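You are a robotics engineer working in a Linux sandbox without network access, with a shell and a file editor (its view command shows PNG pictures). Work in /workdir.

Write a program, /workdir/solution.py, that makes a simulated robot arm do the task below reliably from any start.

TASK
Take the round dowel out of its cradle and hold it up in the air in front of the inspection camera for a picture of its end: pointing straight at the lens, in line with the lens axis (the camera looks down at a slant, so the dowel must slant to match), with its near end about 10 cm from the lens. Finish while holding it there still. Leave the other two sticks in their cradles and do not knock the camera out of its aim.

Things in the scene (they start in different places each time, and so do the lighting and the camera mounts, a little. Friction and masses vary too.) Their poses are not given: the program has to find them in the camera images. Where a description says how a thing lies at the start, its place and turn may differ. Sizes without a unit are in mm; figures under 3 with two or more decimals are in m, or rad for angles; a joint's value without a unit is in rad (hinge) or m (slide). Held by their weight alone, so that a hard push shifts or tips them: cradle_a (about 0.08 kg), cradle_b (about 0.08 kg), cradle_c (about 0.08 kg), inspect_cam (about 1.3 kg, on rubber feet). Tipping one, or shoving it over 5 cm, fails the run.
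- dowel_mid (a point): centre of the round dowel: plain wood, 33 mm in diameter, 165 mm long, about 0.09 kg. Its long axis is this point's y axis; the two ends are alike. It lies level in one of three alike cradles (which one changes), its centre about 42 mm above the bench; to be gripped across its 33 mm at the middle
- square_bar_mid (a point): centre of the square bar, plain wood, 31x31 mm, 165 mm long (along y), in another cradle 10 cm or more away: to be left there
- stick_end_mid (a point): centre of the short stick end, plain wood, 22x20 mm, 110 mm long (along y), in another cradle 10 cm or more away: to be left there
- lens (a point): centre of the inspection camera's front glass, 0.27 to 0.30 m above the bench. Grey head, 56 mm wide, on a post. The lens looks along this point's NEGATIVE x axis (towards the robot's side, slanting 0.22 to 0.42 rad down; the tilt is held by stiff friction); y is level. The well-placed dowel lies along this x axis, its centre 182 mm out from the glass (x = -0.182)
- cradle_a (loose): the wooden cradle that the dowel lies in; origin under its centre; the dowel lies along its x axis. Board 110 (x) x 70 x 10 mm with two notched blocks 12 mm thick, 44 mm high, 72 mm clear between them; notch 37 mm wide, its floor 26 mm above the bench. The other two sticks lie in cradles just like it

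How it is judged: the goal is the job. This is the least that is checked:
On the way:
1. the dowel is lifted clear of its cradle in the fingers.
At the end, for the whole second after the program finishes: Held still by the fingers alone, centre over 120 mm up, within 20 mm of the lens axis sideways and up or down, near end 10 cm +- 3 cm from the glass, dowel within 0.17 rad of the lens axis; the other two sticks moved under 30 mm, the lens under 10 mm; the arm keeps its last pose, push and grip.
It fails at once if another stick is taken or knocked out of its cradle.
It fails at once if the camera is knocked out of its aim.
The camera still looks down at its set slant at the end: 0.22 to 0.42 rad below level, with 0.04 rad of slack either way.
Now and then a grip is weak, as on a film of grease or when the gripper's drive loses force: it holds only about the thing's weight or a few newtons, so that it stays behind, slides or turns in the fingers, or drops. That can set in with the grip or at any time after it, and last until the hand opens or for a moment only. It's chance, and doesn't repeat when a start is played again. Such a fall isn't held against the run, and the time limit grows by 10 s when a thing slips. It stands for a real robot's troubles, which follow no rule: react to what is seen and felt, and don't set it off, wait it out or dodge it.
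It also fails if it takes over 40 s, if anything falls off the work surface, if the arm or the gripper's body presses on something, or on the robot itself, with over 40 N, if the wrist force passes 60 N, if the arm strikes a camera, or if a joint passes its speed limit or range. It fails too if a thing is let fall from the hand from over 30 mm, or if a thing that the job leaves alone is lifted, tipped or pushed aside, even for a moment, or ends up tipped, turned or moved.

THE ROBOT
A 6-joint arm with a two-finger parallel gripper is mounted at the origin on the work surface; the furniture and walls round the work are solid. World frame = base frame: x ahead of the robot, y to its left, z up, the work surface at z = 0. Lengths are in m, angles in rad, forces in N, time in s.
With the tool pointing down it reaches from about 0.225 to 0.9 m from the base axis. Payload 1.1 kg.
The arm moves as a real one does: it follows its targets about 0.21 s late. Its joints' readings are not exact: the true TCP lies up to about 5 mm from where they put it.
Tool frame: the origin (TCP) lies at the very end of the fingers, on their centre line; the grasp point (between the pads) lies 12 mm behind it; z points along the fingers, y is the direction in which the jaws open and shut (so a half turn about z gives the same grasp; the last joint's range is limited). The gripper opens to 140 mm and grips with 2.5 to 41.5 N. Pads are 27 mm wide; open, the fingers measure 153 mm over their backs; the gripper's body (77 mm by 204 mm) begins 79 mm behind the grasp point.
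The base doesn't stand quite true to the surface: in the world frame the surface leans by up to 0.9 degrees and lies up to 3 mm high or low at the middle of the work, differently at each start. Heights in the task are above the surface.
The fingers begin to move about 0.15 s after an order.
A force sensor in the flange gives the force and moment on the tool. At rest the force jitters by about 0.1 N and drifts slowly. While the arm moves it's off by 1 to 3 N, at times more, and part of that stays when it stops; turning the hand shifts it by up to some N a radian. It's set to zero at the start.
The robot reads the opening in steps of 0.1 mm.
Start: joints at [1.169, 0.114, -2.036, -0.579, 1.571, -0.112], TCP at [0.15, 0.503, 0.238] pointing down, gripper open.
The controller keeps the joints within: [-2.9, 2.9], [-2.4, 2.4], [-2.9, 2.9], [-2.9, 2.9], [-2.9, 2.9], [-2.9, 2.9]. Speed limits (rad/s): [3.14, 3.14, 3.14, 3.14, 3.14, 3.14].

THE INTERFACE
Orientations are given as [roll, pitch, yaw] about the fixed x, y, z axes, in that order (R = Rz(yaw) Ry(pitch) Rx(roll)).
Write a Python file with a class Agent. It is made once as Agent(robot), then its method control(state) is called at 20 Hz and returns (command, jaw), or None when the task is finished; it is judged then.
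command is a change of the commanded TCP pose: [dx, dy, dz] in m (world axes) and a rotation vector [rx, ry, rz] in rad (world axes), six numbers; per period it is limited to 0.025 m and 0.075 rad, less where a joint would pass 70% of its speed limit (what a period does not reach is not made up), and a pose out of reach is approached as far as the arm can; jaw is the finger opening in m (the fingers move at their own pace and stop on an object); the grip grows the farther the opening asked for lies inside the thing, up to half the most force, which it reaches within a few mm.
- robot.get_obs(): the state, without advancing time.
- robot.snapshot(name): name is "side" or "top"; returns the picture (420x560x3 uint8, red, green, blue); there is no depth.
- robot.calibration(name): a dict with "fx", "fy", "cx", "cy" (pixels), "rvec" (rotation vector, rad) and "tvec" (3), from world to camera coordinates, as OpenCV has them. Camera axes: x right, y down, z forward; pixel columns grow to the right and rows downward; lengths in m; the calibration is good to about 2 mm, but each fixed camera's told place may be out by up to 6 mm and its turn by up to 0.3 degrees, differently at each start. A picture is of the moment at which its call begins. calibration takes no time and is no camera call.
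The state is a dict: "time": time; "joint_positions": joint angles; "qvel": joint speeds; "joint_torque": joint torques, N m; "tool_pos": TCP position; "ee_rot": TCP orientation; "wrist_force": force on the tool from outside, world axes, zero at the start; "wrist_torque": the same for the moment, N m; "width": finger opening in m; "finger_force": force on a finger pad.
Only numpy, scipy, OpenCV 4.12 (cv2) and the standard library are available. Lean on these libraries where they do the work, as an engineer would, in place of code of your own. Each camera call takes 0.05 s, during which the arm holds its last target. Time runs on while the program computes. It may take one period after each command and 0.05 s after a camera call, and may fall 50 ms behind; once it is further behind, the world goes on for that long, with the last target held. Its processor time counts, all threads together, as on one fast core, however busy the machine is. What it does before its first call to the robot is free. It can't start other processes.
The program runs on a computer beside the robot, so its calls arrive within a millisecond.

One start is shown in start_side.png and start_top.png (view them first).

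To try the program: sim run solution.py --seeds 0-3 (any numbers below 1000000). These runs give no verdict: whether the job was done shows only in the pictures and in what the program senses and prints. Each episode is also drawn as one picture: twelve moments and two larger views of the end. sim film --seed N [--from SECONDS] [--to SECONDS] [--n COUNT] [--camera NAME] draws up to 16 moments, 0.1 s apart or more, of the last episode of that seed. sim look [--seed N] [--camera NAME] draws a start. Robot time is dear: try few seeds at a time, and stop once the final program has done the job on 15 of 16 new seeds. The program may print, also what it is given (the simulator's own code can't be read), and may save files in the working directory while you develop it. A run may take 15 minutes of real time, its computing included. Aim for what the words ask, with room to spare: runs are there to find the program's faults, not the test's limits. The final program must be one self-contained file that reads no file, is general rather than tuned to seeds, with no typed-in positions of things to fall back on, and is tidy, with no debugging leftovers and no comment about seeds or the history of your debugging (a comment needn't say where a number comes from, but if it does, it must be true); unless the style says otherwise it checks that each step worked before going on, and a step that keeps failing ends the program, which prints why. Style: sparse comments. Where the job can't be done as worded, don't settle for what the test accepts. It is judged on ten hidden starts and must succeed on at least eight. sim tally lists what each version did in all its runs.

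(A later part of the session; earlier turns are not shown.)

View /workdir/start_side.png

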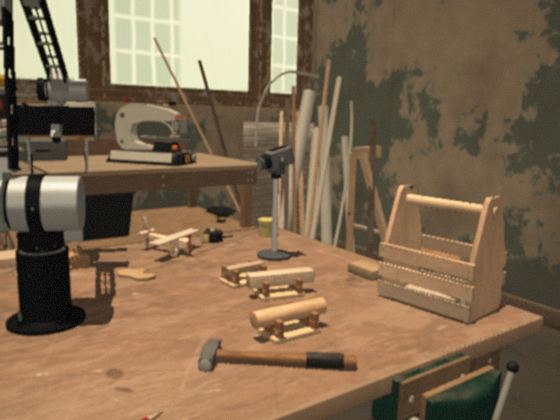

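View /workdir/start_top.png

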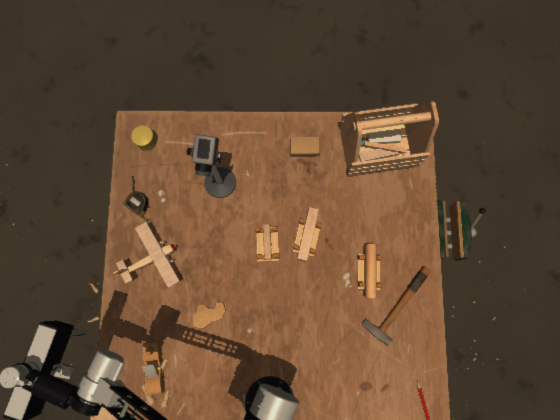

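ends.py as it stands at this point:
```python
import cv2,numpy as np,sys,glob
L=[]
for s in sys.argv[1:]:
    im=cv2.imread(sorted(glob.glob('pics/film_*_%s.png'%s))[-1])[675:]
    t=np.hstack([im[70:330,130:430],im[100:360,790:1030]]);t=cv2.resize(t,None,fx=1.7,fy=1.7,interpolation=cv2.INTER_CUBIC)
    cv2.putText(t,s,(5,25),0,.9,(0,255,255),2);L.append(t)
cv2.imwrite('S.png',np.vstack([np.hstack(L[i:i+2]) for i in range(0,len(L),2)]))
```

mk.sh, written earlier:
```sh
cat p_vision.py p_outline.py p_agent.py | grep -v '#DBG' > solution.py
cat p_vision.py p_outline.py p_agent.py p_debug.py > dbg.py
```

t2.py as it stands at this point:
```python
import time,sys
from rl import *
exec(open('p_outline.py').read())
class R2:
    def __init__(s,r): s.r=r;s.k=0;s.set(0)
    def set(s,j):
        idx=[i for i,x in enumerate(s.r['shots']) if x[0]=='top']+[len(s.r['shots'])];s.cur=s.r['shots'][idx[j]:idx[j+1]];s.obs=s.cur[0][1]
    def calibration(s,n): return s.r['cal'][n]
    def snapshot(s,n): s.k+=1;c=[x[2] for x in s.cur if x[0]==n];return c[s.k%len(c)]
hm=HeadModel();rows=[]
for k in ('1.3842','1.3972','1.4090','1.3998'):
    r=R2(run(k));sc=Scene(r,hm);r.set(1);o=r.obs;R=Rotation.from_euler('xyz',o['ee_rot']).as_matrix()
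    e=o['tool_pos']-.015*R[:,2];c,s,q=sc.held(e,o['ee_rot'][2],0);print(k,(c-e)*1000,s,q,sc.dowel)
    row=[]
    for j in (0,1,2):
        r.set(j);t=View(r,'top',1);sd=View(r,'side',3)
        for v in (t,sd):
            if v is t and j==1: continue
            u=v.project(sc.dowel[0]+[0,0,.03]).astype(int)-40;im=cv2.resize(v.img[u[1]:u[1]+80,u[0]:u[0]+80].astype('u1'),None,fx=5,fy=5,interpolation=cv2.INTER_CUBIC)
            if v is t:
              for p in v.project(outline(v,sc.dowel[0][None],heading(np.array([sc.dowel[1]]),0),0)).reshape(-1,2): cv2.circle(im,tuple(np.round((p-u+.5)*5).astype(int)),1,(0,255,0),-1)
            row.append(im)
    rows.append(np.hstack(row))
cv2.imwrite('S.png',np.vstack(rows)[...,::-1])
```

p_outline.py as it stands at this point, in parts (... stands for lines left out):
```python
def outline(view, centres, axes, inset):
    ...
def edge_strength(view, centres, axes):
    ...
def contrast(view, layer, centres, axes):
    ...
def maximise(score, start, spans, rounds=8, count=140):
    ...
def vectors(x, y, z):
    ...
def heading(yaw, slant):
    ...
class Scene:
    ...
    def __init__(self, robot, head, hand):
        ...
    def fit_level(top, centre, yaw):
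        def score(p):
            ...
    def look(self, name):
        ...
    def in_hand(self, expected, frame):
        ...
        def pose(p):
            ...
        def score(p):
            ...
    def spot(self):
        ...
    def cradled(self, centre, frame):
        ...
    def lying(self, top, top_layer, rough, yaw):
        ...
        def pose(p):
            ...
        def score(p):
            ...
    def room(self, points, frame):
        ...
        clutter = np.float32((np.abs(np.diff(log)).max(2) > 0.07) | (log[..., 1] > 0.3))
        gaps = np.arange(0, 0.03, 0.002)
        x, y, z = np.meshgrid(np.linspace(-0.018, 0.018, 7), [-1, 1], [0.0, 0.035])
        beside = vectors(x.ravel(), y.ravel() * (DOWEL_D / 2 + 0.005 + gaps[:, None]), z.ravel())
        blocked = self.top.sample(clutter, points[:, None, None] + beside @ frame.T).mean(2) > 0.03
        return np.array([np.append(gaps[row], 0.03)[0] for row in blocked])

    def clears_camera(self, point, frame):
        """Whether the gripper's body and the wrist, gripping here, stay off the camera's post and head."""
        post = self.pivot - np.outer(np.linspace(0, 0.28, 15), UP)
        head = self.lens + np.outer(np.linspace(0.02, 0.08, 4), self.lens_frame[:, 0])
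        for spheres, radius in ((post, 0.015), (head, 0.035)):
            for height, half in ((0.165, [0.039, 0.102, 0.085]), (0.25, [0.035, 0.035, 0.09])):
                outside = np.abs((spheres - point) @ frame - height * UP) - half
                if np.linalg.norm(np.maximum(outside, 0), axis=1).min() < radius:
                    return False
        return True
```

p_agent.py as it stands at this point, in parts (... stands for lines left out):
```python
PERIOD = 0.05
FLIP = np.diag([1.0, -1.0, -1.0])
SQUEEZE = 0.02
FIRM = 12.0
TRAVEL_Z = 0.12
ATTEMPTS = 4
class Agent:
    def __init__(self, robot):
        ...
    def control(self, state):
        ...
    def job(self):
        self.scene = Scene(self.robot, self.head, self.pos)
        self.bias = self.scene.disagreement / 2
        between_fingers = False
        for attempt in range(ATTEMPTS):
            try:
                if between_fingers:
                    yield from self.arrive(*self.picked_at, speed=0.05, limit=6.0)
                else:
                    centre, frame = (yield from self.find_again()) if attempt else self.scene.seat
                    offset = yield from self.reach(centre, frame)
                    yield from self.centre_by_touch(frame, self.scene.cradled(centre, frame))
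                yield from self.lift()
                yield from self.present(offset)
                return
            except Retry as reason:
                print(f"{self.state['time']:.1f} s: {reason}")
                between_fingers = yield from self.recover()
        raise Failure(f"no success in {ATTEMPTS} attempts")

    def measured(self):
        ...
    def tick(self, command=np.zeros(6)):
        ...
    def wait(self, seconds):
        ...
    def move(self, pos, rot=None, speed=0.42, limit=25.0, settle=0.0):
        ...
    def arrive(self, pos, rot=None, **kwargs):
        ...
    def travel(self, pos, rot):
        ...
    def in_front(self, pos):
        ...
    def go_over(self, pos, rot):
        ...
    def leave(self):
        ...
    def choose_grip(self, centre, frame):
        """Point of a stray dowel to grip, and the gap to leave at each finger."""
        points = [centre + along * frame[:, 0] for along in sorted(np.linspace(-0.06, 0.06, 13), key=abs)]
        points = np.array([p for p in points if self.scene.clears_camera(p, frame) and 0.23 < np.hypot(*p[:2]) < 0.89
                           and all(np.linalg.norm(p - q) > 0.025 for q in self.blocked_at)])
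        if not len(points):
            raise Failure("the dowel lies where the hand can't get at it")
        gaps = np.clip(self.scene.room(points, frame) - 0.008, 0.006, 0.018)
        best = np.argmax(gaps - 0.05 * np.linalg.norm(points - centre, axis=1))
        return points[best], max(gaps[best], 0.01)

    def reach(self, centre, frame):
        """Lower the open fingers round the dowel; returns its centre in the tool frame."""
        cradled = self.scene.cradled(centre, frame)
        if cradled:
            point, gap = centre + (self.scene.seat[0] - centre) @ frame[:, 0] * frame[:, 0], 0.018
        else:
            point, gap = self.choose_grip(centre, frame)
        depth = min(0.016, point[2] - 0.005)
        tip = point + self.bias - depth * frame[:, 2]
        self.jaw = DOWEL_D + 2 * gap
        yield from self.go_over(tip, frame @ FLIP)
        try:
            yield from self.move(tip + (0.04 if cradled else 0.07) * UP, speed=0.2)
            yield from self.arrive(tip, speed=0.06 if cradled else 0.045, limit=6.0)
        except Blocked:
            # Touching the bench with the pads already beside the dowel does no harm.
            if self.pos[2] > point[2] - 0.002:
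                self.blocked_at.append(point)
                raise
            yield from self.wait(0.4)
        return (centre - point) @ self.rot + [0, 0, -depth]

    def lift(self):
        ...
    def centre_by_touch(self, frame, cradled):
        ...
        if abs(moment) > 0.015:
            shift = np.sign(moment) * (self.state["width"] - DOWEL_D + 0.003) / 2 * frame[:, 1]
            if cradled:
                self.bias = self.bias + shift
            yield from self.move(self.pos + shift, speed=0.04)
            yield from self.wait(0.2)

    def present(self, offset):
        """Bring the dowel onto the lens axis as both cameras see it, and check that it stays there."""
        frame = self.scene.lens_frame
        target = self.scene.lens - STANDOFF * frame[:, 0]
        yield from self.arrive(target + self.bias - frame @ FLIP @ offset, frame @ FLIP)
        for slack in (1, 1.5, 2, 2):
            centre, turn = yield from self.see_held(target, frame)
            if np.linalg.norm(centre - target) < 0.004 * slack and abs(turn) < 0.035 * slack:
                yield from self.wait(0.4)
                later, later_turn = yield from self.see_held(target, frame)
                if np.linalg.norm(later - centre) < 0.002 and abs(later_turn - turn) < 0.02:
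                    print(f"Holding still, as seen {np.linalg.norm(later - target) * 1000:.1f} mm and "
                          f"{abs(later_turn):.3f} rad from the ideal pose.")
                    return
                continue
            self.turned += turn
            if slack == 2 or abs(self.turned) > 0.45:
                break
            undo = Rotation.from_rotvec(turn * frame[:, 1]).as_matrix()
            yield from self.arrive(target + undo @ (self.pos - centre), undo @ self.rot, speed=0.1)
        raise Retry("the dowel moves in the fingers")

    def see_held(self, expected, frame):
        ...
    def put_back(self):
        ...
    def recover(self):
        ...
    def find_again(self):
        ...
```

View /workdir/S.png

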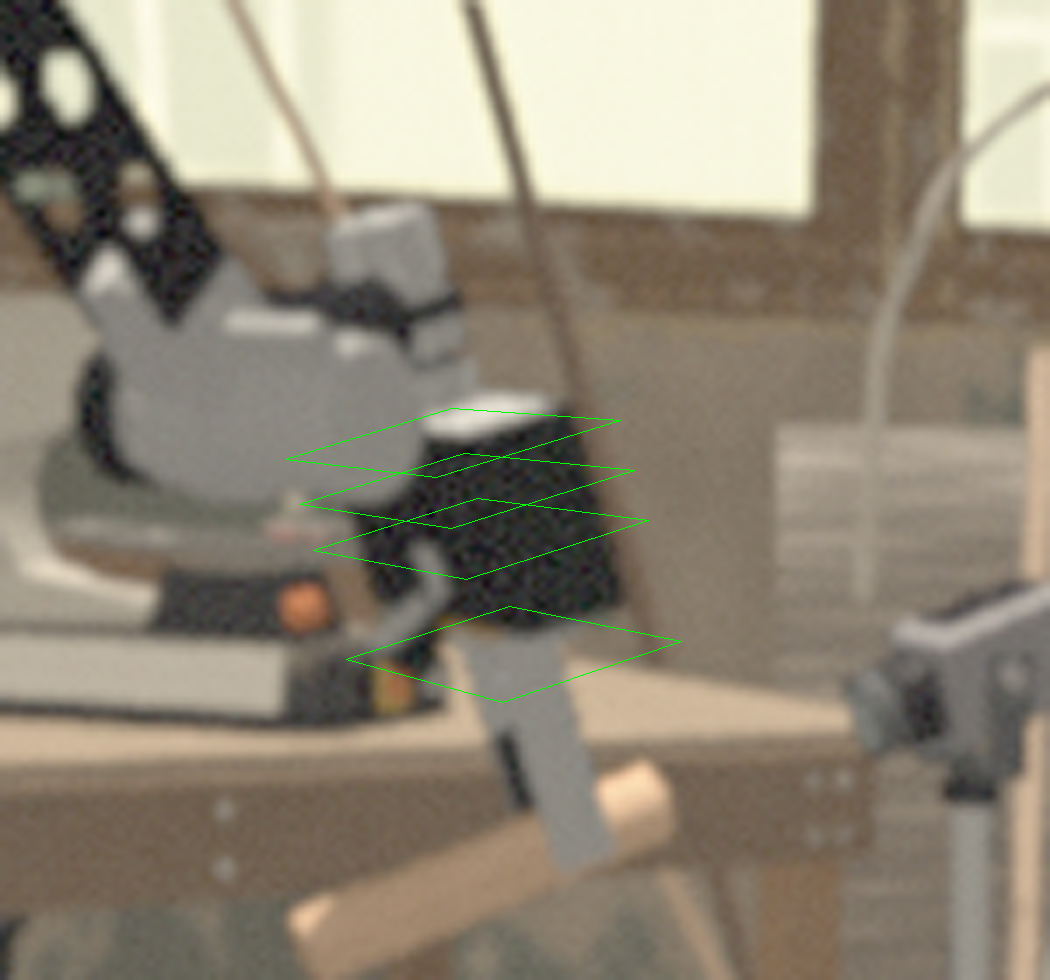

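```bash
cd /workdir; python3 - <<'E'
s=open('p_outline.py').read()
s=s[:s.index('    def clears_camera')]+'''    def clearance(self, point, hand):
        """Least distance from the gripper's body and wrist to the camera while lifting from point."""
        post = self.pivot - np.outer(np.linspace(0.05, 0.28, 12), UP)
        head = self.lens + np.outer([0.01, 0.03, 0.058, 0.085], self.lens_frame[:, 0])
        radii = np.r_[np.full(len(post), 0.013), 0.022, 0.025, 0.048, 0.04]
        lifts = np.linspace(0, 0.11, 6)[:, None, None] * UP
        local = (np.vstack([post, head]) - point - lifts) @ hand
        return min((np.linalg.norm(np.maximum(np.abs(local - height * UP) - half, 0), axis=-1) - radii).min()
                   for height, half in ((0.127, [0.039, 0.102, 0.052]), (0.23, [0.03, 0.03, 0.055])))

    def approach(self, point, frame):
        """Frame of the hand (z up), leaning back from the camera if need be; None if it can't keep clear."""
        hands = [frame @ aim(0, lean) for lean in (0, 0.15, 0.3)]
        clear = [min(self.clearance(point, hand), 0.025) for hand in hands]
        return hands[np.argmax(clear)] if max(clear) > 0 else None
'''
open('p_outline.py','w').write(s)
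s=open('p_agent.py').read()
s=s.replace("""        points = np.array([p for p in points if self.scene.clears_camera(p, frame) and 0.23 < np.hypot(*p[:2]) < 0.89
                           and all(""","""        points = np.array([p for p in points if self.scene.approach(p, frame) is not None
                           and 0.23 < np.hypot(*p[:2]) < 0.89
                           and all(""")
s=s.replace("""        depth = min(0.016, point[2] - 0.005)
        tip = point + self.bias - depth * frame[:, 2]
""","""        hand = self.scene.approach(point, frame)
        if hand is None:
            raise Failure("the dowel lies too close to the camera")
        print("lean", (frame.T @ hand)[2, 0], self.scene.clearance(point, frame), self.scene.clearance(point, hand))  #DBG
        depth = min(0.016, point[2] - 0.005)
        tip = point + self.bias - depth * hand[:, 2]
""")
s=s.replace("self.go_over(tip, frame @ FLIP)","self.go_over(tip, hand @ FLIP)")
s=s.replace("returns its centre in the tool frame.","returns the tool's pose in the dowel's frame.")
s=s.replace("        return (centre - point) @ self.rot + [0, 0, -depth]","        return (point - depth * hand[:, 2] - centre) @ frame, frame.T @ self.rot")
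s=s.replace("offset = yield from self.reach","grip = yield from self.reach").replace("self.present(offset)","self.present(*grip)").replace("def present(self, offset):","def present(self, offset, facing):")
s=s.replace("target + self.bias - frame @ FLIP @ offset, frame @ FLIP)","target + self.bias + frame @ offset, frame @ facing)")
open('p_agent.py','w').write(s)
E
sh mk.sh; sim run dbg.py --seeds 308; sed -i 's/hands = \[frame @ aim(0, lean) for lean in (0, 0.15, 0.3)\]/hands = [frame @ aim(0, lean) for lean in (0.3,)]/' dbg.py; sim run dbg.py --seeds 317; sim tally | tail -3
```

```text
seed 308: ran (15.34 s, 1.09 s of it while the program computed)
  peaks (forces smoothed over 0.04 s; joint_speed as a share of its limit): {'wrist_N': 1.5, 'joint_speed': 0.35}
  printed:
    lean 0.29552020666133955 0.01553647580748109 0.028033668877417484
    12.64 seen [-4.8125 -4.0435  1.0681] 0.022 [0.268  0.5478]
    13.44 seen [-0.277   1.5379  0.3972] 0.002 [0.2607 0.5387]
    14.04 seen [-0.2374  1.4354  0.5196] 0.001 [0.2661 0.5359]
    Holding still, as seen 1.5 mm and 0.001 rad from the ideal pose.
    saved 1.3835
seed 308 drawn, picture: /workdir/pics/film_68_308.png
1 run
seed 317: ran (13.05 s, 1.0 s of it while the program computed)
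  peaks (forces smoothed over 0.04 s; joint_speed as a share of its limit): {'wrist_N': 1.41, 'joint_speed': 0.37}
  printed:
    lean 0.29552020666133955 0.18215415788461103 0.2113131403888719
    11.15 seen [-1.6234 -0.5446  3.3175] -0.008 [0.2818 0.5024]
    11.75 seen [-1.1445  0.0689  3.806 ] -0.006 [0.2861 0.5016]
    Holding still, as seen 4.0 mm and 0.006 rad from the ideal pose.
    saved 1.3999
seed 317 drawn, picture: /workdir/pics/film_69_317.png
1 run
version 12, dbg.py: 1 runs, on seeds 308; peak wrist force 2 N, highest fall 0 mm, largest shift of a thing to be left alone 0 mm
version 13, dbg.py: 1 runs, on seeds 317; peak wrist force 1 N, highest fall 0 mm, largest shift of a thing to be left alone 0 mm
The program as it stands hasn't run.
```

View /workdir/pics/film_68_308.png

```bash
cd /workdir; sh mk.sh; awk 'length>120' solution.py; sed -n '1,36p;/def locate/,/^def outline/p;/^# -* motion/,$p' solution.py
```

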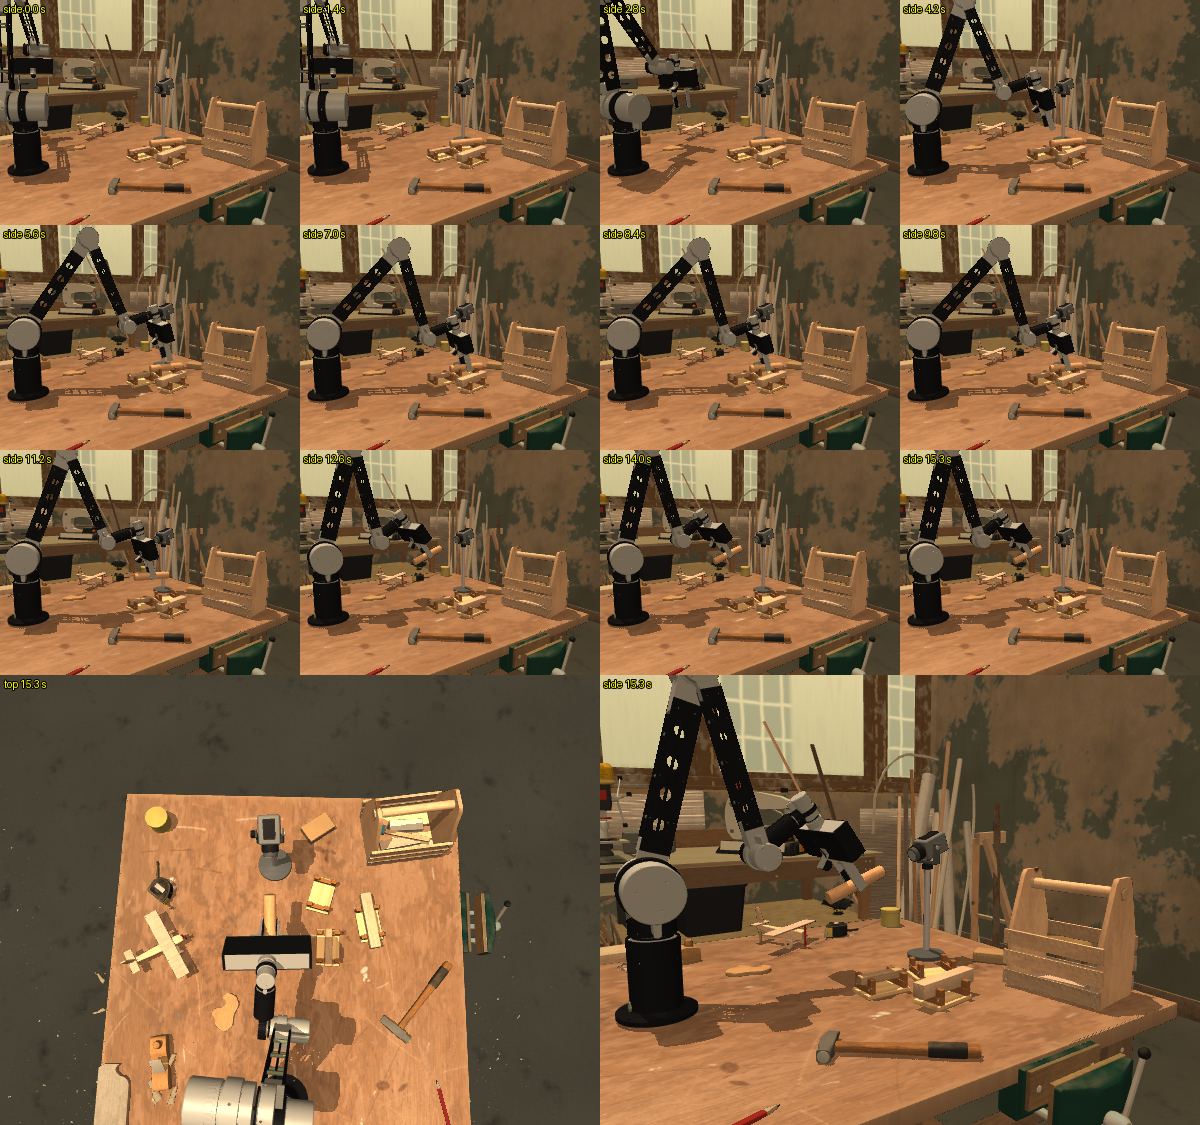

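```text
"""Take the round dowel from its cradle and hold it in line with the inspection camera's lens."""
import itertools

import cv2
import numpy as np
from scipy.spatial.transform import Rotation, Slerp

cv2.setNumThreads(1)

DOWEL_D, DOWEL_L = 0.033, 0.165
CRADLED_Z = 0.0425
BLOCK_Z = 0.040
STANDOFF = 0.182
PIVOT_Z = 0.30
GLASS_X = -0.0577
UP = np.array([0.0, 0.0, 1.0])


class Failure(Exception):
    """The job can't go on."""


class Retry(Exception):
    """The dowel has to be picked up afresh."""


class Blocked(Retry):
    """The hand has met something."""


def aim(yaw, slant=0.0):
    """Frame whose x axis heads along yaw and rises by slant."""
    return Rotation.from_euler("ZY", [yaw, -slant]).as_matrix()


# ---------------------------------------------------------------- pictures
    def locate(self, top, side, hand):
        grid = plane(PIVOT_Z + 0.028)
        pattern = [(-35, 35, -25, 25, 1), (-24, 24, -15, 15, 0), (-56, -37, -17, 17, 0)]
        score, yaws = correlate(top.sample(top.log[..., 2].copy(), grid), pattern,
                                np.arange(-0.9, 0.91, 0.12), 0.063, 0.1)
        warmth = top.sample(top.log[..., 0] - top.log[..., 2], grid)
        score -= np.maximum(cv2.blur(warmth, (13, 13)) - 0.45, 0)
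        # Parts of the arm, grey and black too, are ruled out by where they are.
        for place, radius in ((hand, 0.22), (np.zeros(3), 0.4)):
            score[np.linalg.norm((grid - place)[..., :2], axis=2) < radius] = -1
        for cell in peaks(score, grid, 3, 0.05):
            yaw = yaws[cell]
            plate = aim(yaw, 0.32) @ [0.012, 0, 0.028]
            pivot = grid[cell] - plate
            seen = self.match_side(side, pivot, yaw)
            up = top.slide(grid[cell], grid[cell][2] + 0.01) - grid[cell]
            moves = np.array([up, 0.01 * side.R[0]])
            uv = side.project(pivot)
            rise, gap = np.linalg.solve((side.project(pivot + moves) - uv).T, seen - uv)
            pose, misfit = self.refine(top, side, np.r_[pivot + rise * up, yaw, 0.32, 0.01 * gap])
            if misfit < 0.4 and 0.14 < pose[4] < 0.5 and abs(pose[2] - PIVOT_Z) < 0.025 and abs(pose[5]) < 0.03:
                return pose
        raise Failure("can't find the inspection camera")


# ---------------------------------------------------------------- sticks

def find_dowel_cradle(top):
    """Centre, yaw and stick tint of the cradle whose stick is the most orange: that is the dowel."""
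    grid = plane(BLOCK_Z)
    pattern = [(-60, 60, -46, -17, 0), (-60, 60, 17, 46, 0), (-55, 55, -35, -17, 0.3), (-55, 55, 17, 35, 0.3)]
    pattern += [(x - 7, x + 7, y - 9, y + 9, 1) for x in (-42, 42) for y in (-26, 26)]
    score, yaws = correlate(top.sample(top.tint, grid), pattern,
                            np.linspace(-np.pi / 2, np.pi / 2, 30, endpoint=False), 0.078, 0.04)
    found = []
    for cell in peaks(score, grid, 3, 0.09):
        if score[cell] > 0.45:
            line = grid[cell] + np.outer(np.linspace(-0.07, 0.07, 35), aim(yaws[cell])[:, 0])
            found.append((grid[cell], yaws[cell], np.percentile(top.sample(top.tint, line), 35)))
    found.sort(key=lambda cradle: -cradle[2])
    if len(found) < 2 or found[0][2] < found[-1][2] + 0.07:
        raise Failure("can't tell which cradle holds the dowel")
    return found[0]


def outline(view, centres, axes, inset):
# ---------------------------------------------------------------- motion

PERIOD = 0.05
FLIP = np.diag([1.0, -1.0, -1.0])
SQUEEZE = 0.02
FIRM = 12.0
TRAVEL_Z = 0.12
ATTEMPTS = 4


class Agent:
    def __init__(self, robot):
        self.head = HeadModel()
        self.robot = robot
        self.state = robot.get_obs()
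        self.pos, self.rot = self.home = self.measured()
        self.jaw = self.state["width"]
        self.holding = self.setting_down = False
        self.weak_for = 0.0
        self.scene = None
        self.bias = None        # from where the top camera places a thing to where the arm finds it
        self.picked_at = None
        self.turned = 0.0       # of the dowel in the fingers, since it was picked
        self.blocked_at = []
        self.steps = self.job()

    def control(self, state):
        self.state = state
        try:
            return next(self.steps), self.jaw
        except Failure as reason:
            print("Giving up:", reason)
        except StopIteration:
            pass
        return None

    def job(self):
        self.scene = Scene(self.robot, self.head, self.pos)
        self.bias = self.scene.disagreement / 2
        between_fingers = False
        for attempt in range(ATTEMPTS):
            try:
                if between_fingers:
                    yield from self.arrive(*self.picked_at, speed=0.05, limit=6.0)
                else:
                    centre, frame = (yield from self.find_again()) if attempt else self.scene.seat
                    grip = yield from self.reach(centre, frame)
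                    yield from self.centre_by_touch(frame, self.scene.cradled(centre, frame))
                yield from self.lift()
                yield from self.present(*grip)
                return
            except Retry as reason:
                print(f"{self.state['time']:.1f} s: {reason}")
                between_fingers = yield from self.recover()
        raise Failure(f"no success in {ATTEMPTS} attempts")

    def measured(self):
        return np.array(self.state["tool_pos"]), Rotation.from_euler("xyz", self.state["ee_rot"]).as_matrix()

    def tick(self, command=np.zeros(6)):
        yield command
        if self.holding:
            if self.state["width"] < DOWEL_D - 0.004:
                raise Retry("the dowel slipped out of the fingers")
            self.weak_for = self.weak_for + PERIOD if self.state["finger_force"] < FIRM else 0.0
            if self.weak_for > 0.3 and not self.setting_down:
                raise Retry("the grip has lost its force")

    def wait(self, seconds):
        for _ in range(round(seconds / PERIOD)):
            yield from self.tick()

    def move(self, pos, rot=None, speed=0.42, limit=25.0, settle=0.0):
        """Straight, smooth move that stops if the wrist force changes by more than limit."""
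        shift = pos - self.pos
        turn = Rotation.from_matrix((self.rot if rot is None else rot) @ self.rot.T).as_rotvec()
        length = np.linalg.norm(shift)
        seconds = max(1.5 * length / speed, 1.5 * np.linalg.norm(turn) / 1.2, np.sqrt(6 * length / 1.5), 0.1)
        t = np.linspace(0, 1, int(np.ceil(seconds / PERIOD)) + 1)
        force = np.array(self.state["wrist_force"])
        for part in np.r_[np.diff(3 * t ** 2 - 2 * t ** 3), np.zeros(round(settle / PERIOD))]:
            self.pos = self.pos + part * shift
            self.rot = Rotation.from_rotvec(part * turn).as_matrix() @ self.rot
            yield from self.tick(part * np.r_[shift, turn])
            if np.linalg.norm(self.state["wrist_force"] - force) > limit:
                back = self.measured()[0] - 0.002 * shift / max(length, 1e-6)
                while np.linalg.norm(step := np.clip(back - self.pos, -0.014, 0.014)) > 1e-6:
                    self.pos = self.pos + step
                    yield np.r_[step, 0, 0, 0]
                raise Blocked("the hand met something")

    def arrive(self, pos, rot=None, **kwargs):
        """Move, let the arm catch up and check that it got there."""
        rot = self.rot if rot is None else rot
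        for _ in range(2):
            yield from self.move(pos, rot, settle=0.4, **kwargs)
            at, facing = self.measured()
            if np.linalg.norm(at - pos) < 0.005 and Rotation.from_matrix(rot @ facing.T).magnitude() < 0.03:
                return
            yield from self.wait(0.3)
            self.pos, self.rot = self.measured()
        raise Retry("the arm doesn't get to its target")

    def travel(self, pos, rot):
        """Long move, by way of a point farther out if the straight line passes near the base."""
        line = np.linspace(self.pos, pos, 21)
        radii = np.hypot(line[:, 0], line[:, 1])
        k = radii.argmin()
        if radii[k] < min(0.29, radii[0] - 0.02, radii[-1] - 0.02):
            ends = Rotation.from_matrix([self.rot, rot])
            yield from self.move(line[k] * [0.34 / radii[k], 0.34 / radii[k], 1], Slerp([0, 20], ends)(k).as_matrix())
        yield from self.move(pos, rot)

    def in_front(self, pos):
        """The point pos drawn back until the hand can pass in front of the camera."""
        ahead = np.cross(self.scene.lens_frame[:, 1], UP)
        return pos - ahead * max(0.0, (pos - self.scene.lens) @ ahead + 0.15)

    def go_over(self, pos, rot):
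        over = np.r_[pos[:2], max(TRAVEL_Z, pos[2] + 0.07)]
        yield from self.travel(self.in_front(over), rot)
        yield from self.arrive(over)

    def leave(self):
        """Straight up from the bench, then back from the camera."""
        if self.pos[2] < TRAVEL_Z:
            yield from self.move(np.r_[self.pos[:2], TRAVEL_Z], speed=0.16)
        yield from self.move(self.in_front(self.pos))

    def choose_grip(self, centre, frame):
        """Point of a stray dowel to grip, and the gap to leave at each finger."""
        points = [centre + along * frame[:, 0] for along in sorted(np.linspace(-0.06, 0.06, 13), key=abs)]
        points = np.array([p for p in points if self.scene.approach(p, frame) is not None
                           and 0.23 < np.hypot(*p[:2]) < 0.89
                           and all(np.linalg.norm(p - q) > 0.025 for q in self.blocked_at)])
        if not len(points):
            raise Failure("the dowel lies where the hand can't get at it")
        gaps = np.clip(self.scene.room(points, frame) - 0.008, 0.006, 0.018)
        best = np.argmax(gaps - 0.05 * np.linalg.norm(points - centre, axis=1))
        return points[best], max(gaps[best], 0.01)

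    def reach(self, centre, frame):
        """Lower the open fingers round the dowel; returns the tool's pose in the dowel's frame."""
        cradled = self.scene.cradled(centre, frame)
        if cradled:
            point, gap = centre + (self.scene.seat[0] - centre) @ frame[:, 0] * frame[:, 0], 0.018
        else:
            point, gap = self.choose_grip(centre, frame)
        hand = self.scene.approach(point, frame)
        if hand is None:
            raise Failure("the dowel lies too close to the camera")
        depth = min(0.016, point[2] - 0.005)
        tip = point + self.bias - depth * hand[:, 2]
        self.jaw = DOWEL_D + 2 * gap
        yield from self.go_over(tip, hand @ FLIP)
        try:
            yield from self.move(tip + (0.04 if cradled else 0.07) * UP, speed=0.2)
            yield from self.arrive(tip, speed=0.06 if cradled else 0.045, limit=6.0)
        except Blocked:
            # Touching the bench with the pads already beside the dowel does no harm.
            if self.pos[2] > point[2] - 0.002:
                self.blocked_at.append(point)
                raise
            yield from self.wait(0.4)
        return (point - depth * hand[:, 2] - centre) @ frame, frame.T @ self.rot

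    def lift(self):
        self.jaw = SQUEEZE
        for _ in range(14):
            yield from self.tick()
            if self.state["finger_force"] > FIRM:
                break
        yield from self.wait(0.15)
        if not DOWEL_D - 0.0016 < self.state["width"] < DOWEL_D + 0.002:
            raise Retry(f"gripped {self.state['width'] * 1000:.1f} mm, which isn't the dowel")
        self.picked_at, self.turned = (self.pos, self.rot), 0.0
        self.holding, self.weak_for = True, 0.0
        if self.state["finger_force"] < FIRM:
            raise Retry("the grip is weak")
        yield from self.leave()

    def centre_by_touch(self, frame, cradled):
        """Close until one pad touches, then shift the hand so that closing doesn't drag the cradle."""
        free, touching = [], []
        while len(touching) < 5 and self.jaw > DOWEL_D - 0.004:
            touched = self.state["finger_force"] > 0.04
            (touching if touched or touching else free).append(self.state["wrist_torque"] @ frame[:, 0])
            if not touching:
                self.jaw -= 0.001
            yield from self.tick()
        if not free or not touching or self.state["width"] < DOWEL_D + 0.001:
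            return
        moment = np.mean(touching) - np.mean(free[-8:])
        if abs(moment) > 0.015:
            shift = np.sign(moment) * (self.state["width"] - DOWEL_D + 0.003) / 2 * frame[:, 1]
            if cradled:
                self.bias = self.bias + shift
            yield from self.move(self.pos + shift, speed=0.04)
            yield from self.wait(0.2)

    def present(self, offset, facing):
        """Bring the dowel onto the lens axis as both cameras see it, and check that it stays there."""
        frame = self.scene.lens_frame
        target = self.scene.lens - STANDOFF * frame[:, 0]
        yield from self.arrive(target + self.bias + frame @ offset, frame @ facing)
        for slack in (1, 1.5, 2, 2):
            centre, turn = yield from self.see_held(target, frame)
            if np.linalg.norm(centre - target) < 0.004 * slack and abs(turn) < 0.035 * slack:
                yield from self.wait(0.4)
                later, later_turn = yield from self.see_held(target, frame)
                if np.linalg.norm(later - centre) < 0.002 and abs(later_turn - turn) < 0.02:
                    print(f"Holding still, as seen {np.linalg.norm(later - target) * 1000:.1f} mm and "
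                          f"{abs(later_turn):.3f} rad from the ideal pose.")
                    return
                continue
            self.turned += turn
            if slack == 2 or abs(self.turned) > 0.45:
                break
            undo = Rotation.from_rotvec(turn * frame[:, 1]).as_matrix()
            yield from self.arrive(target + undo @ (self.pos - centre), undo @ self.rot, speed=0.1)
        raise Retry("the dowel moves in the fingers")

    def see_held(self, expected, frame):
        seen = self.scene.in_hand(expected, frame)
        yield from self.tick()
        if seen is None:
            raise Retry("the dowel doesn't show in the fingers")
        return seen

    def put_back(self):
        pos, rot = self.picked_at
        levelling = np.clip(self.turned, -0.6, 0.6)
        rot = Rotation.from_rotvec(-levelling * rot[:, 1]).as_matrix() @ rot
        slow_from = 0.035 + DOWEL_L / 2 * abs(np.sin(self.turned - levelling))
        yield from self.wait(0.2)
        if self.pos[2] > TRAVEL_Z - 0.001:
            yield from self.go_over(pos, rot)
        if self.pos[2] > pos[2] + slow_from:
            yield from self.move(pos + slow_from * UP, speed=0.2)
        yield from self.arrive(pos + 0.002 * UP, speed=0.05, limit=6.0)

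    def recover(self):
        """Set the dowel down and let go (True), or, if it is lost, clear the cameras' view (False)."""
        if self.holding:
            self.setting_down = True
            try:
                yield from self.put_back()
            except Retry as reason:
                if self.state["width"] > DOWEL_D - 0.004 and self.pos[2] > self.picked_at[0][2] + 0.028:
                    raise Failure(f"can't set the dowel down: {reason}")
        set_down = self.holding and self.state["width"] > DOWEL_D - 0.004
        self.holding = self.setting_down = False
        self.jaw = max(self.jaw, DOWEL_D + 0.02)
        yield from self.wait(0.4)
        if set_down:
            return True
        try:
            yield from self.leave()
            yield from self.travel(*self.home)
        except Blocked as reason:
            raise Failure(f"can't withdraw: {reason}")
        return False

    def find_again(self):
        before = None
        for _ in range(8):
            seen = self.scene.spot()
            yield from self.tick()
            if seen and before and np.linalg.norm(seen[2] - before[2]) < 0.005:
                return self.scene.lying(*seen)
            before = seen
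        raise Failure("can't see the dowel lying still anywhere")
```

```bash
cd /workdir; sim run solution.py --seeds 400-407 | grep -v 'printed\|drawn'; python3 ends.py 400 401 402 403 404 405 406 407
```

View /workdir/S.png

```text
seed 400: ran (14.36 s, 1.16 s of it while the program computed)
  peaks (forces smoothed over 0.04 s; joint_speed as a share of its limit): {'wrist_N': 1.39, 'joint_speed': 0.31}
    Holding still, as seen 1.0 mm and 0.001 rad from the ideal pose.
seed 401: ran (14.13 s, 1.13 s of it while the program computed)
  peaks (forces smoothed over 0.04 s; joint_speed as a share of its limit): {'wrist_N': 1.5, 'joint_speed': 0.27}
    Holding still, as seen 1.2 mm and 0.003 rad from the ideal pose.
seed 402: ran (14.43 s, 1.18 s of it while the program computed)
  peaks (forces smoothed over 0.04 s; joint_speed as a share of its limit): {'wrist_N': 1.18, 'joint_speed': 0.36}
    Holding still, as seen 0.9 mm and 0.004 rad from the ideal pose.
seed 403: ran (13.42 s, 1.18 s of it while the program computed)
  peaks (forces smoothed over 0.04 s; joint_speed as a share of its limit): {'wrist_N': 1.62, 'joint_speed': 0.3}
    Holding still, as seen 1.3 mm and 0.006 rad from the ideal pose.
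seed 404: ran (15.99 s, 1.39 s of it while the program computed)
  peaks (forces smoothed over 0.04 s; joint_speed as a share of its limit): {'wrist_N': 1.65, 'joint_speed': 0.37}
    Holding still, as seen 2.0 mm and 0.008 rad from the ideal pose.
seed 405: ran (15.12 s, 1.18 s of it while the program computed)
  peaks (forces smoothed over 0.04 s; joint_speed as a share of its limit): {'wrist_N': 1.48, 'joint_speed': 0.48}
    Holding still, as seen 0.8 mm and 0.001 rad from the ideal pose.
seed 406: ran (15.08 s, 1.13 s of it while the program computed)
  peaks (forces smoothed over 0.04 s; joint_speed as a share of its limit): {'wrist_N': 1.57, 'joint_speed': 0.38}
    Holding still, as seen 0.9 mm and 0.002 rad from the ideal pose.
seed 407: ran (14.66 s, 1.16 s of it while the program computed)
  peaks (forces smoothed over 0.04 s; joint_speed as a share of its limit): {'wrist_N': 1.39, 'joint_speed': 0.43}
    Holding still, as seen 1.6 mm and 0.002 rad from the ideal pose.
8 run
```

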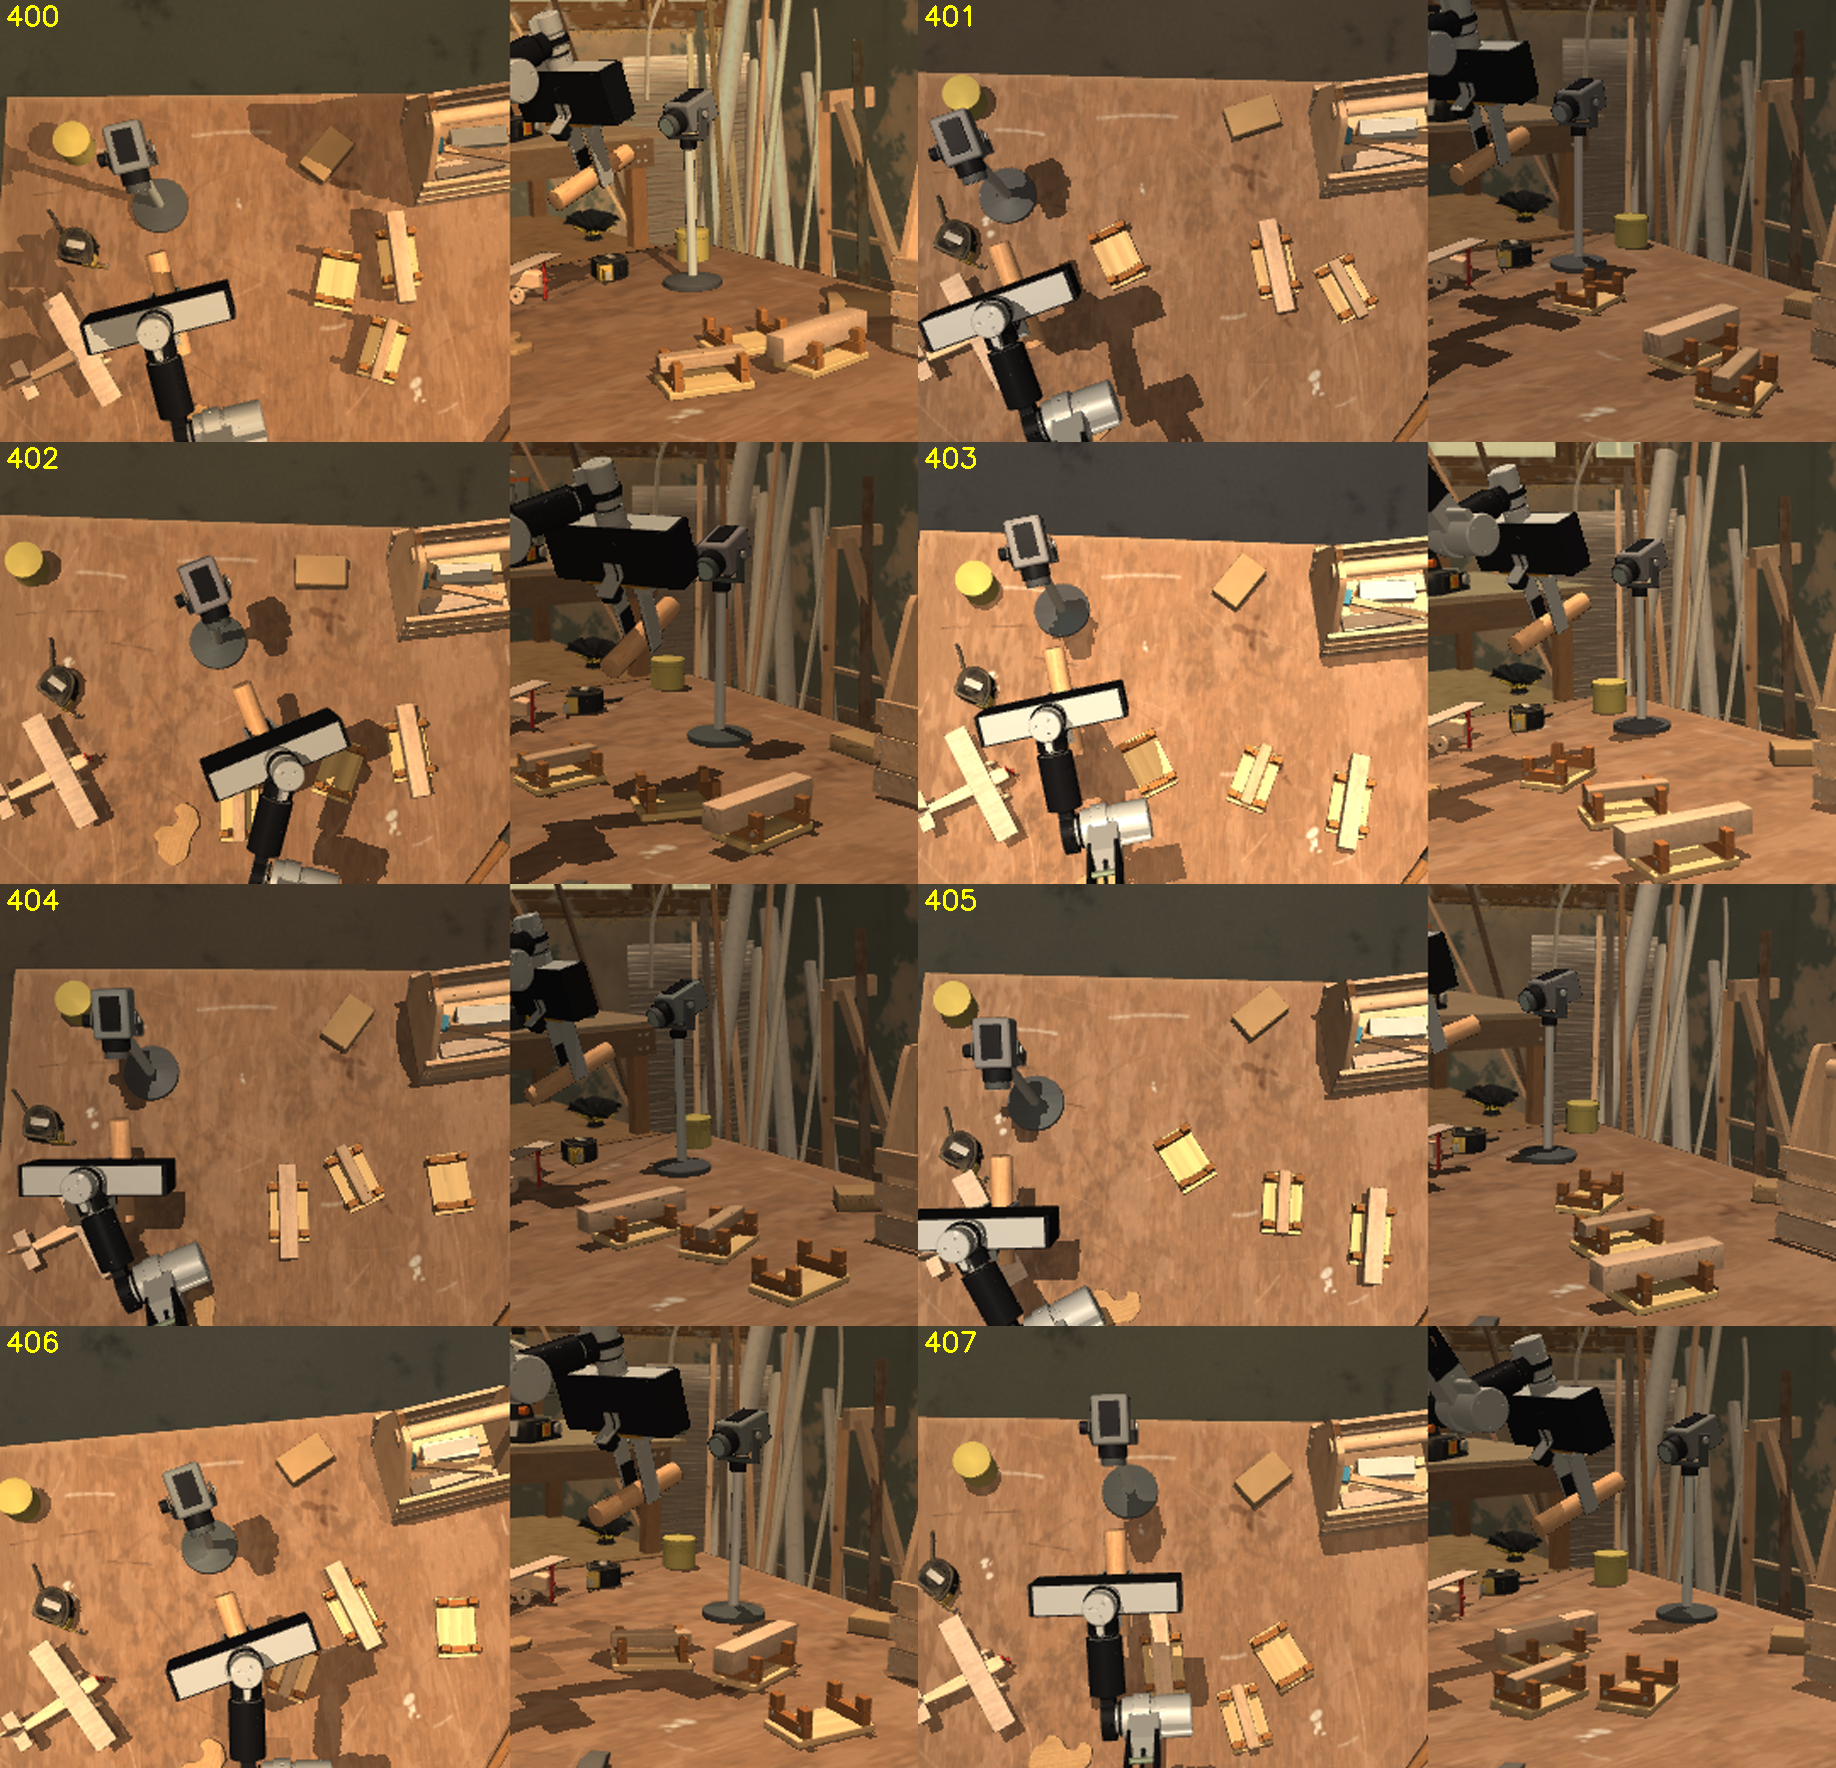

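```bash
cd /workdir; sim run solution.py --seeds 408-415 | grep -v 'printed\|drawn'; python3 ends.py 408 409 410 411 412 413 414 415; sim tally | tail -6
```

View /workdir/S.png

```text
seed 408: ran (14.56 s, 1.21 s of it while the program computed)
  peaks (forces smoothed over 0.04 s; joint_speed as a share of its limit): {'wrist_N': 1.34, 'joint_speed': 0.3}
    Holding still, as seen 1.5 mm and 0.002 rad from the ideal pose.
seed 409: ran (17.67 s, 1.17 s of it while the program computed)
  peaks (forces smoothed over 0.04 s; joint_speed as a share of its limit): {'wrist_N': 1.32, 'joint_speed': 0.38}
    9.4 s: the grip is weak
    Holding still, as seen 1.4 mm and 0.000 rad from the ideal pose.
seed 410: ran (14.63 s, 1.18 s of it while the program computed)
  peaks (forces smoothed over 0.04 s; joint_speed as a share of its limit): {'wrist_N': 1.27, 'joint_speed': 0.35}
    Holding still, as seen 0.6 mm and 0.001 rad from the ideal pose.
seed 411: ran (12.49 s, 1.24 s of it while the program computed)
  peaks (forces smoothed over 0.04 s; joint_speed as a share of its limit): {'wrist_N': 1.52, 'joint_speed': 0.3}
    Holding still, as seen 1.5 mm and 0.021 rad from the ideal pose.
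seed 412: ran (14.44 s, 1.19 s of it while the program computed)
  peaks (forces smoothed over 0.04 s; joint_speed as a share of its limit): {'wrist_N': 1.21, 'joint_speed': 0.39}
    Holding still, as seen 1.5 mm and 0.003 rad from the ideal pose.
seed 413: ran (15.27 s, 0.97 s of it while the program computed)
  peaks (forces smoothed over 0.04 s; joint_speed as a share of its limit): {'wrist_N': 1.39, 'joint_speed': 0.32}
    Holding still, as seen 4.3 mm and 0.000 rad from the ideal pose.
seed 414: ran (13.3 s, 1.2 s of it while the program computed)
  peaks (forces smoothed over 0.04 s; joint_speed as a share of its limit): {'wrist_N': 1.59, 'joint_speed': 0.34}
    Holding still, as seen 3.7 mm and 0.007 rad from the ideal pose.
seed 415: ran (13.63 s, 1.13 s of it while the program computed)
  peaks (forces smoothed over 0.04 s; joint_speed as a share of its limit): {'wrist_N': 1.63, 'joint_speed': 0.32}
    Holding still, as seen 2.4 mm and 0.004 rad from the ideal pose.
8 run
version 9, fault.py: 2 runs, on seeds 9-10; peak wrist force 1 N, highest fall 0 mm, largest shift of a thing to be left alone 0 mm
version 10, solution.py: 16 runs, on seeds 200-215; peak wrist force 48 N, highest fall 0 mm, largest shift of a thing to be left alone 1 mm
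version 11, solution.py: 3 runs, on seeds 210,212,342; peak wrist force 2 N, highest fall 0 mm, largest shift of a thing to be left alone 0 mm
version 12, dbg.py: 1 runs, on seeds 308; peak wrist force 2 N, highest fall 0 mm, largest shift of a thing to be left alone 0 mm
version 13, dbg.py: 1 runs, on seeds 317; peak wrist force 1 N, highest fall 0 mm, largest shift of a thing to be left alone 0 mm
version 14, solution.py as it stands: 16 runs, on seeds 400-415; peak wrist force 2 N, highest fall 0 mm, largest shift of a thing to be left alone 0 mm
```

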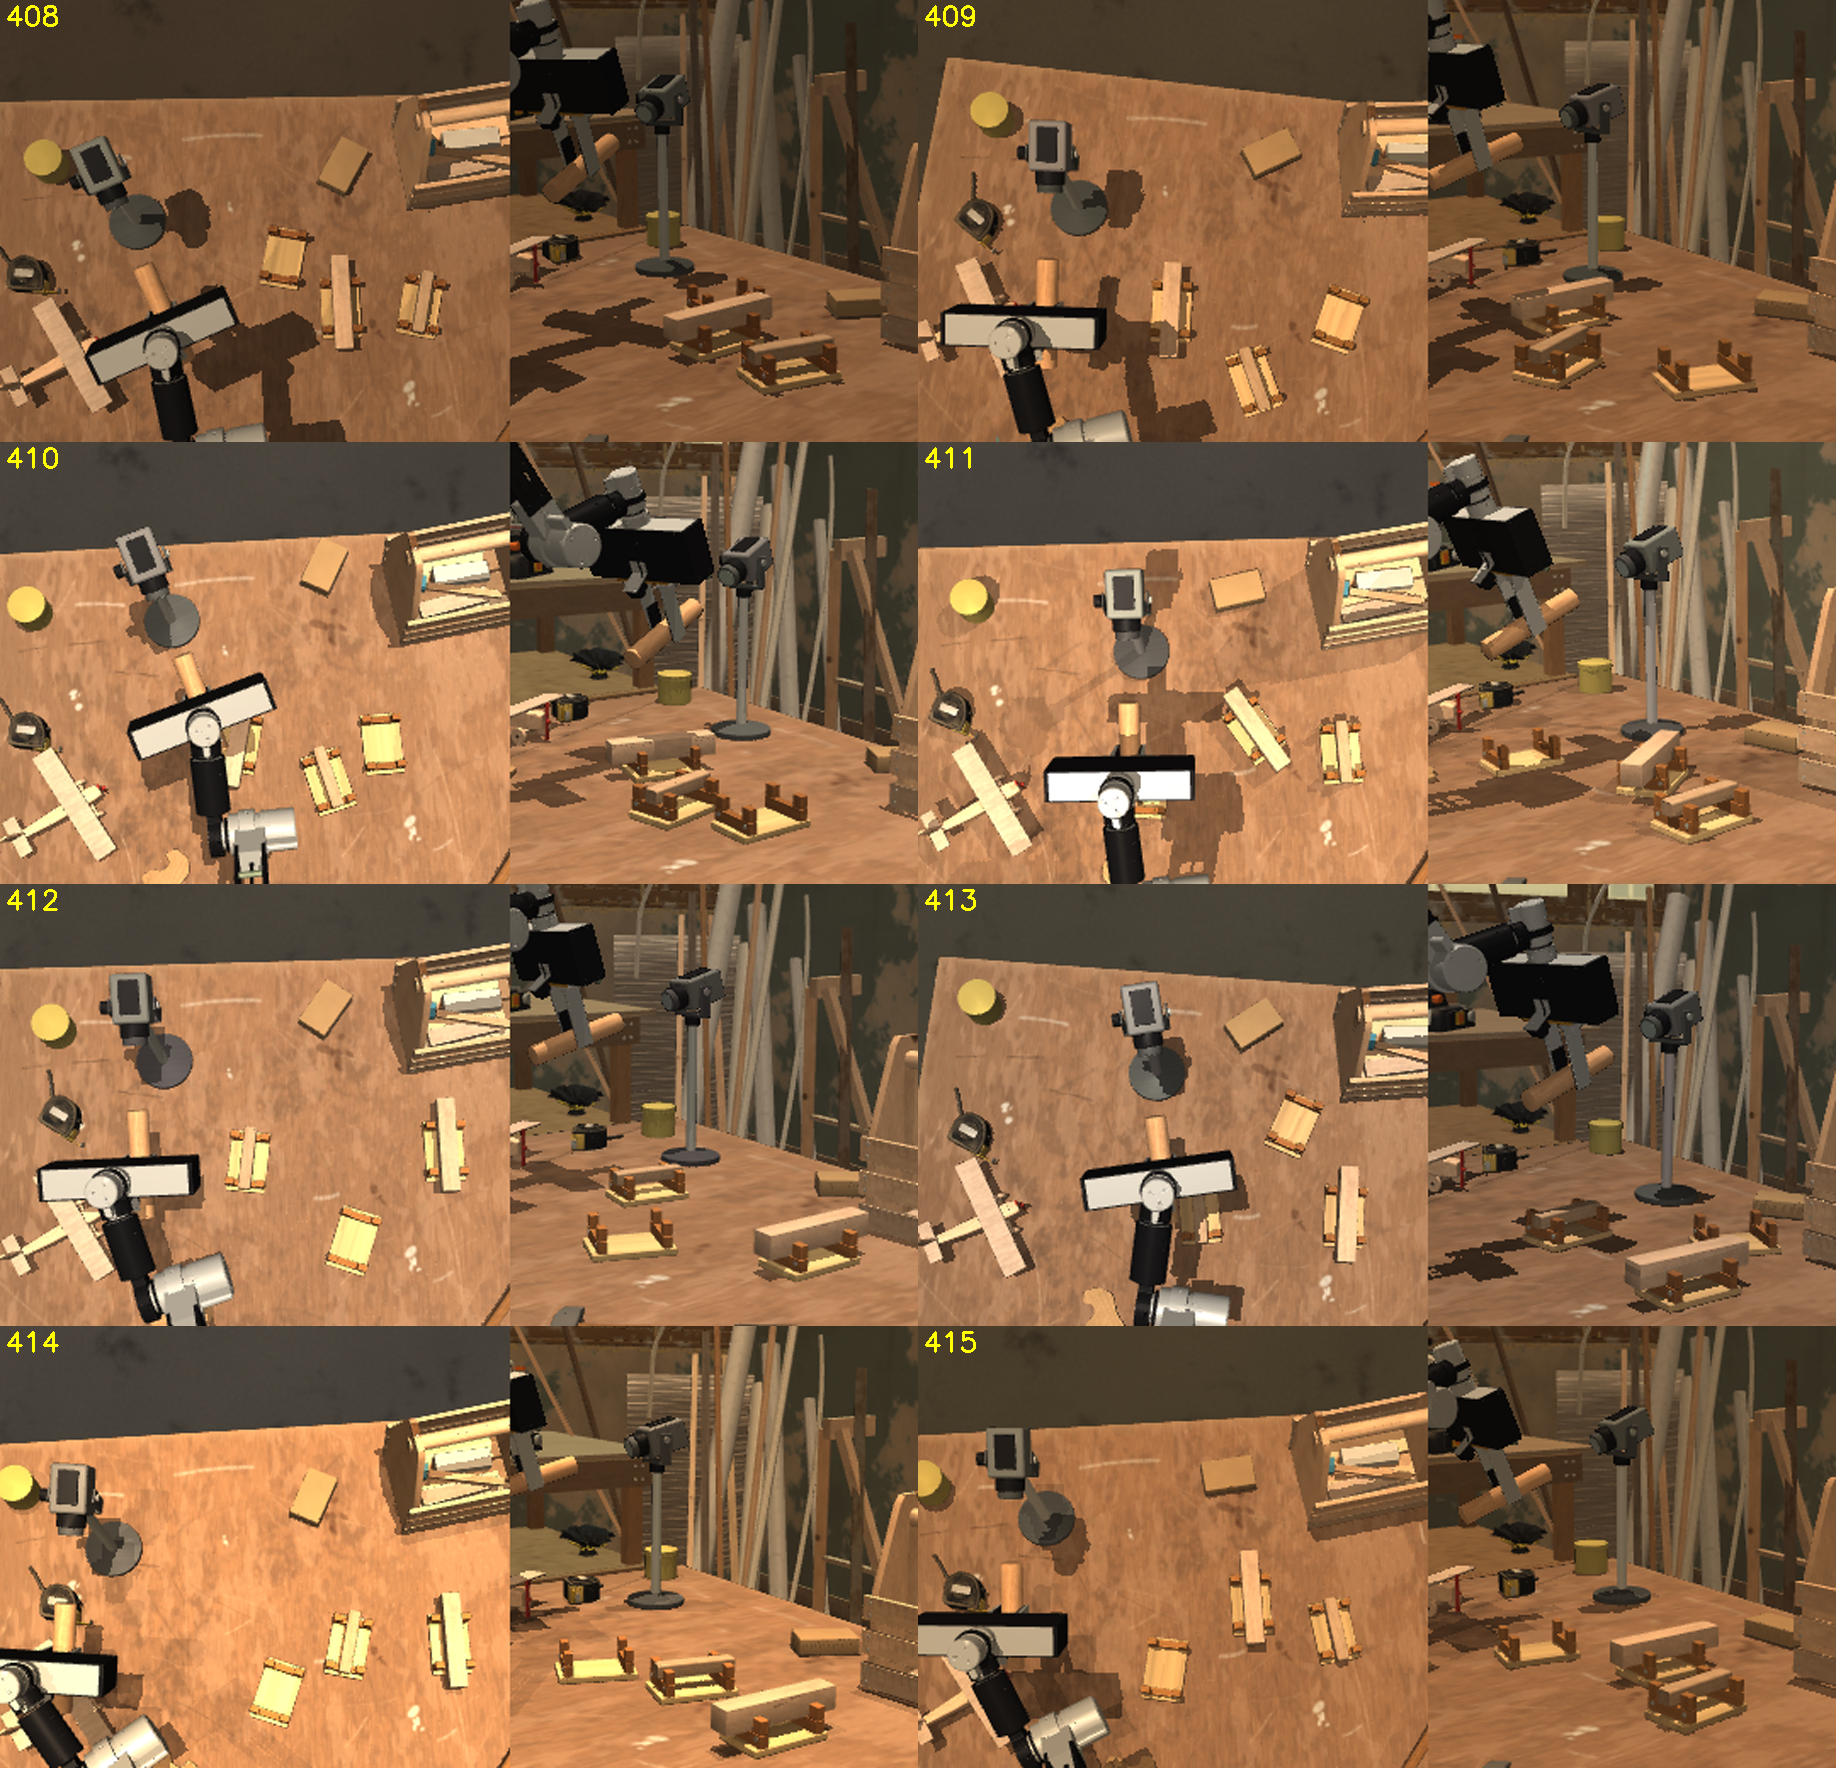

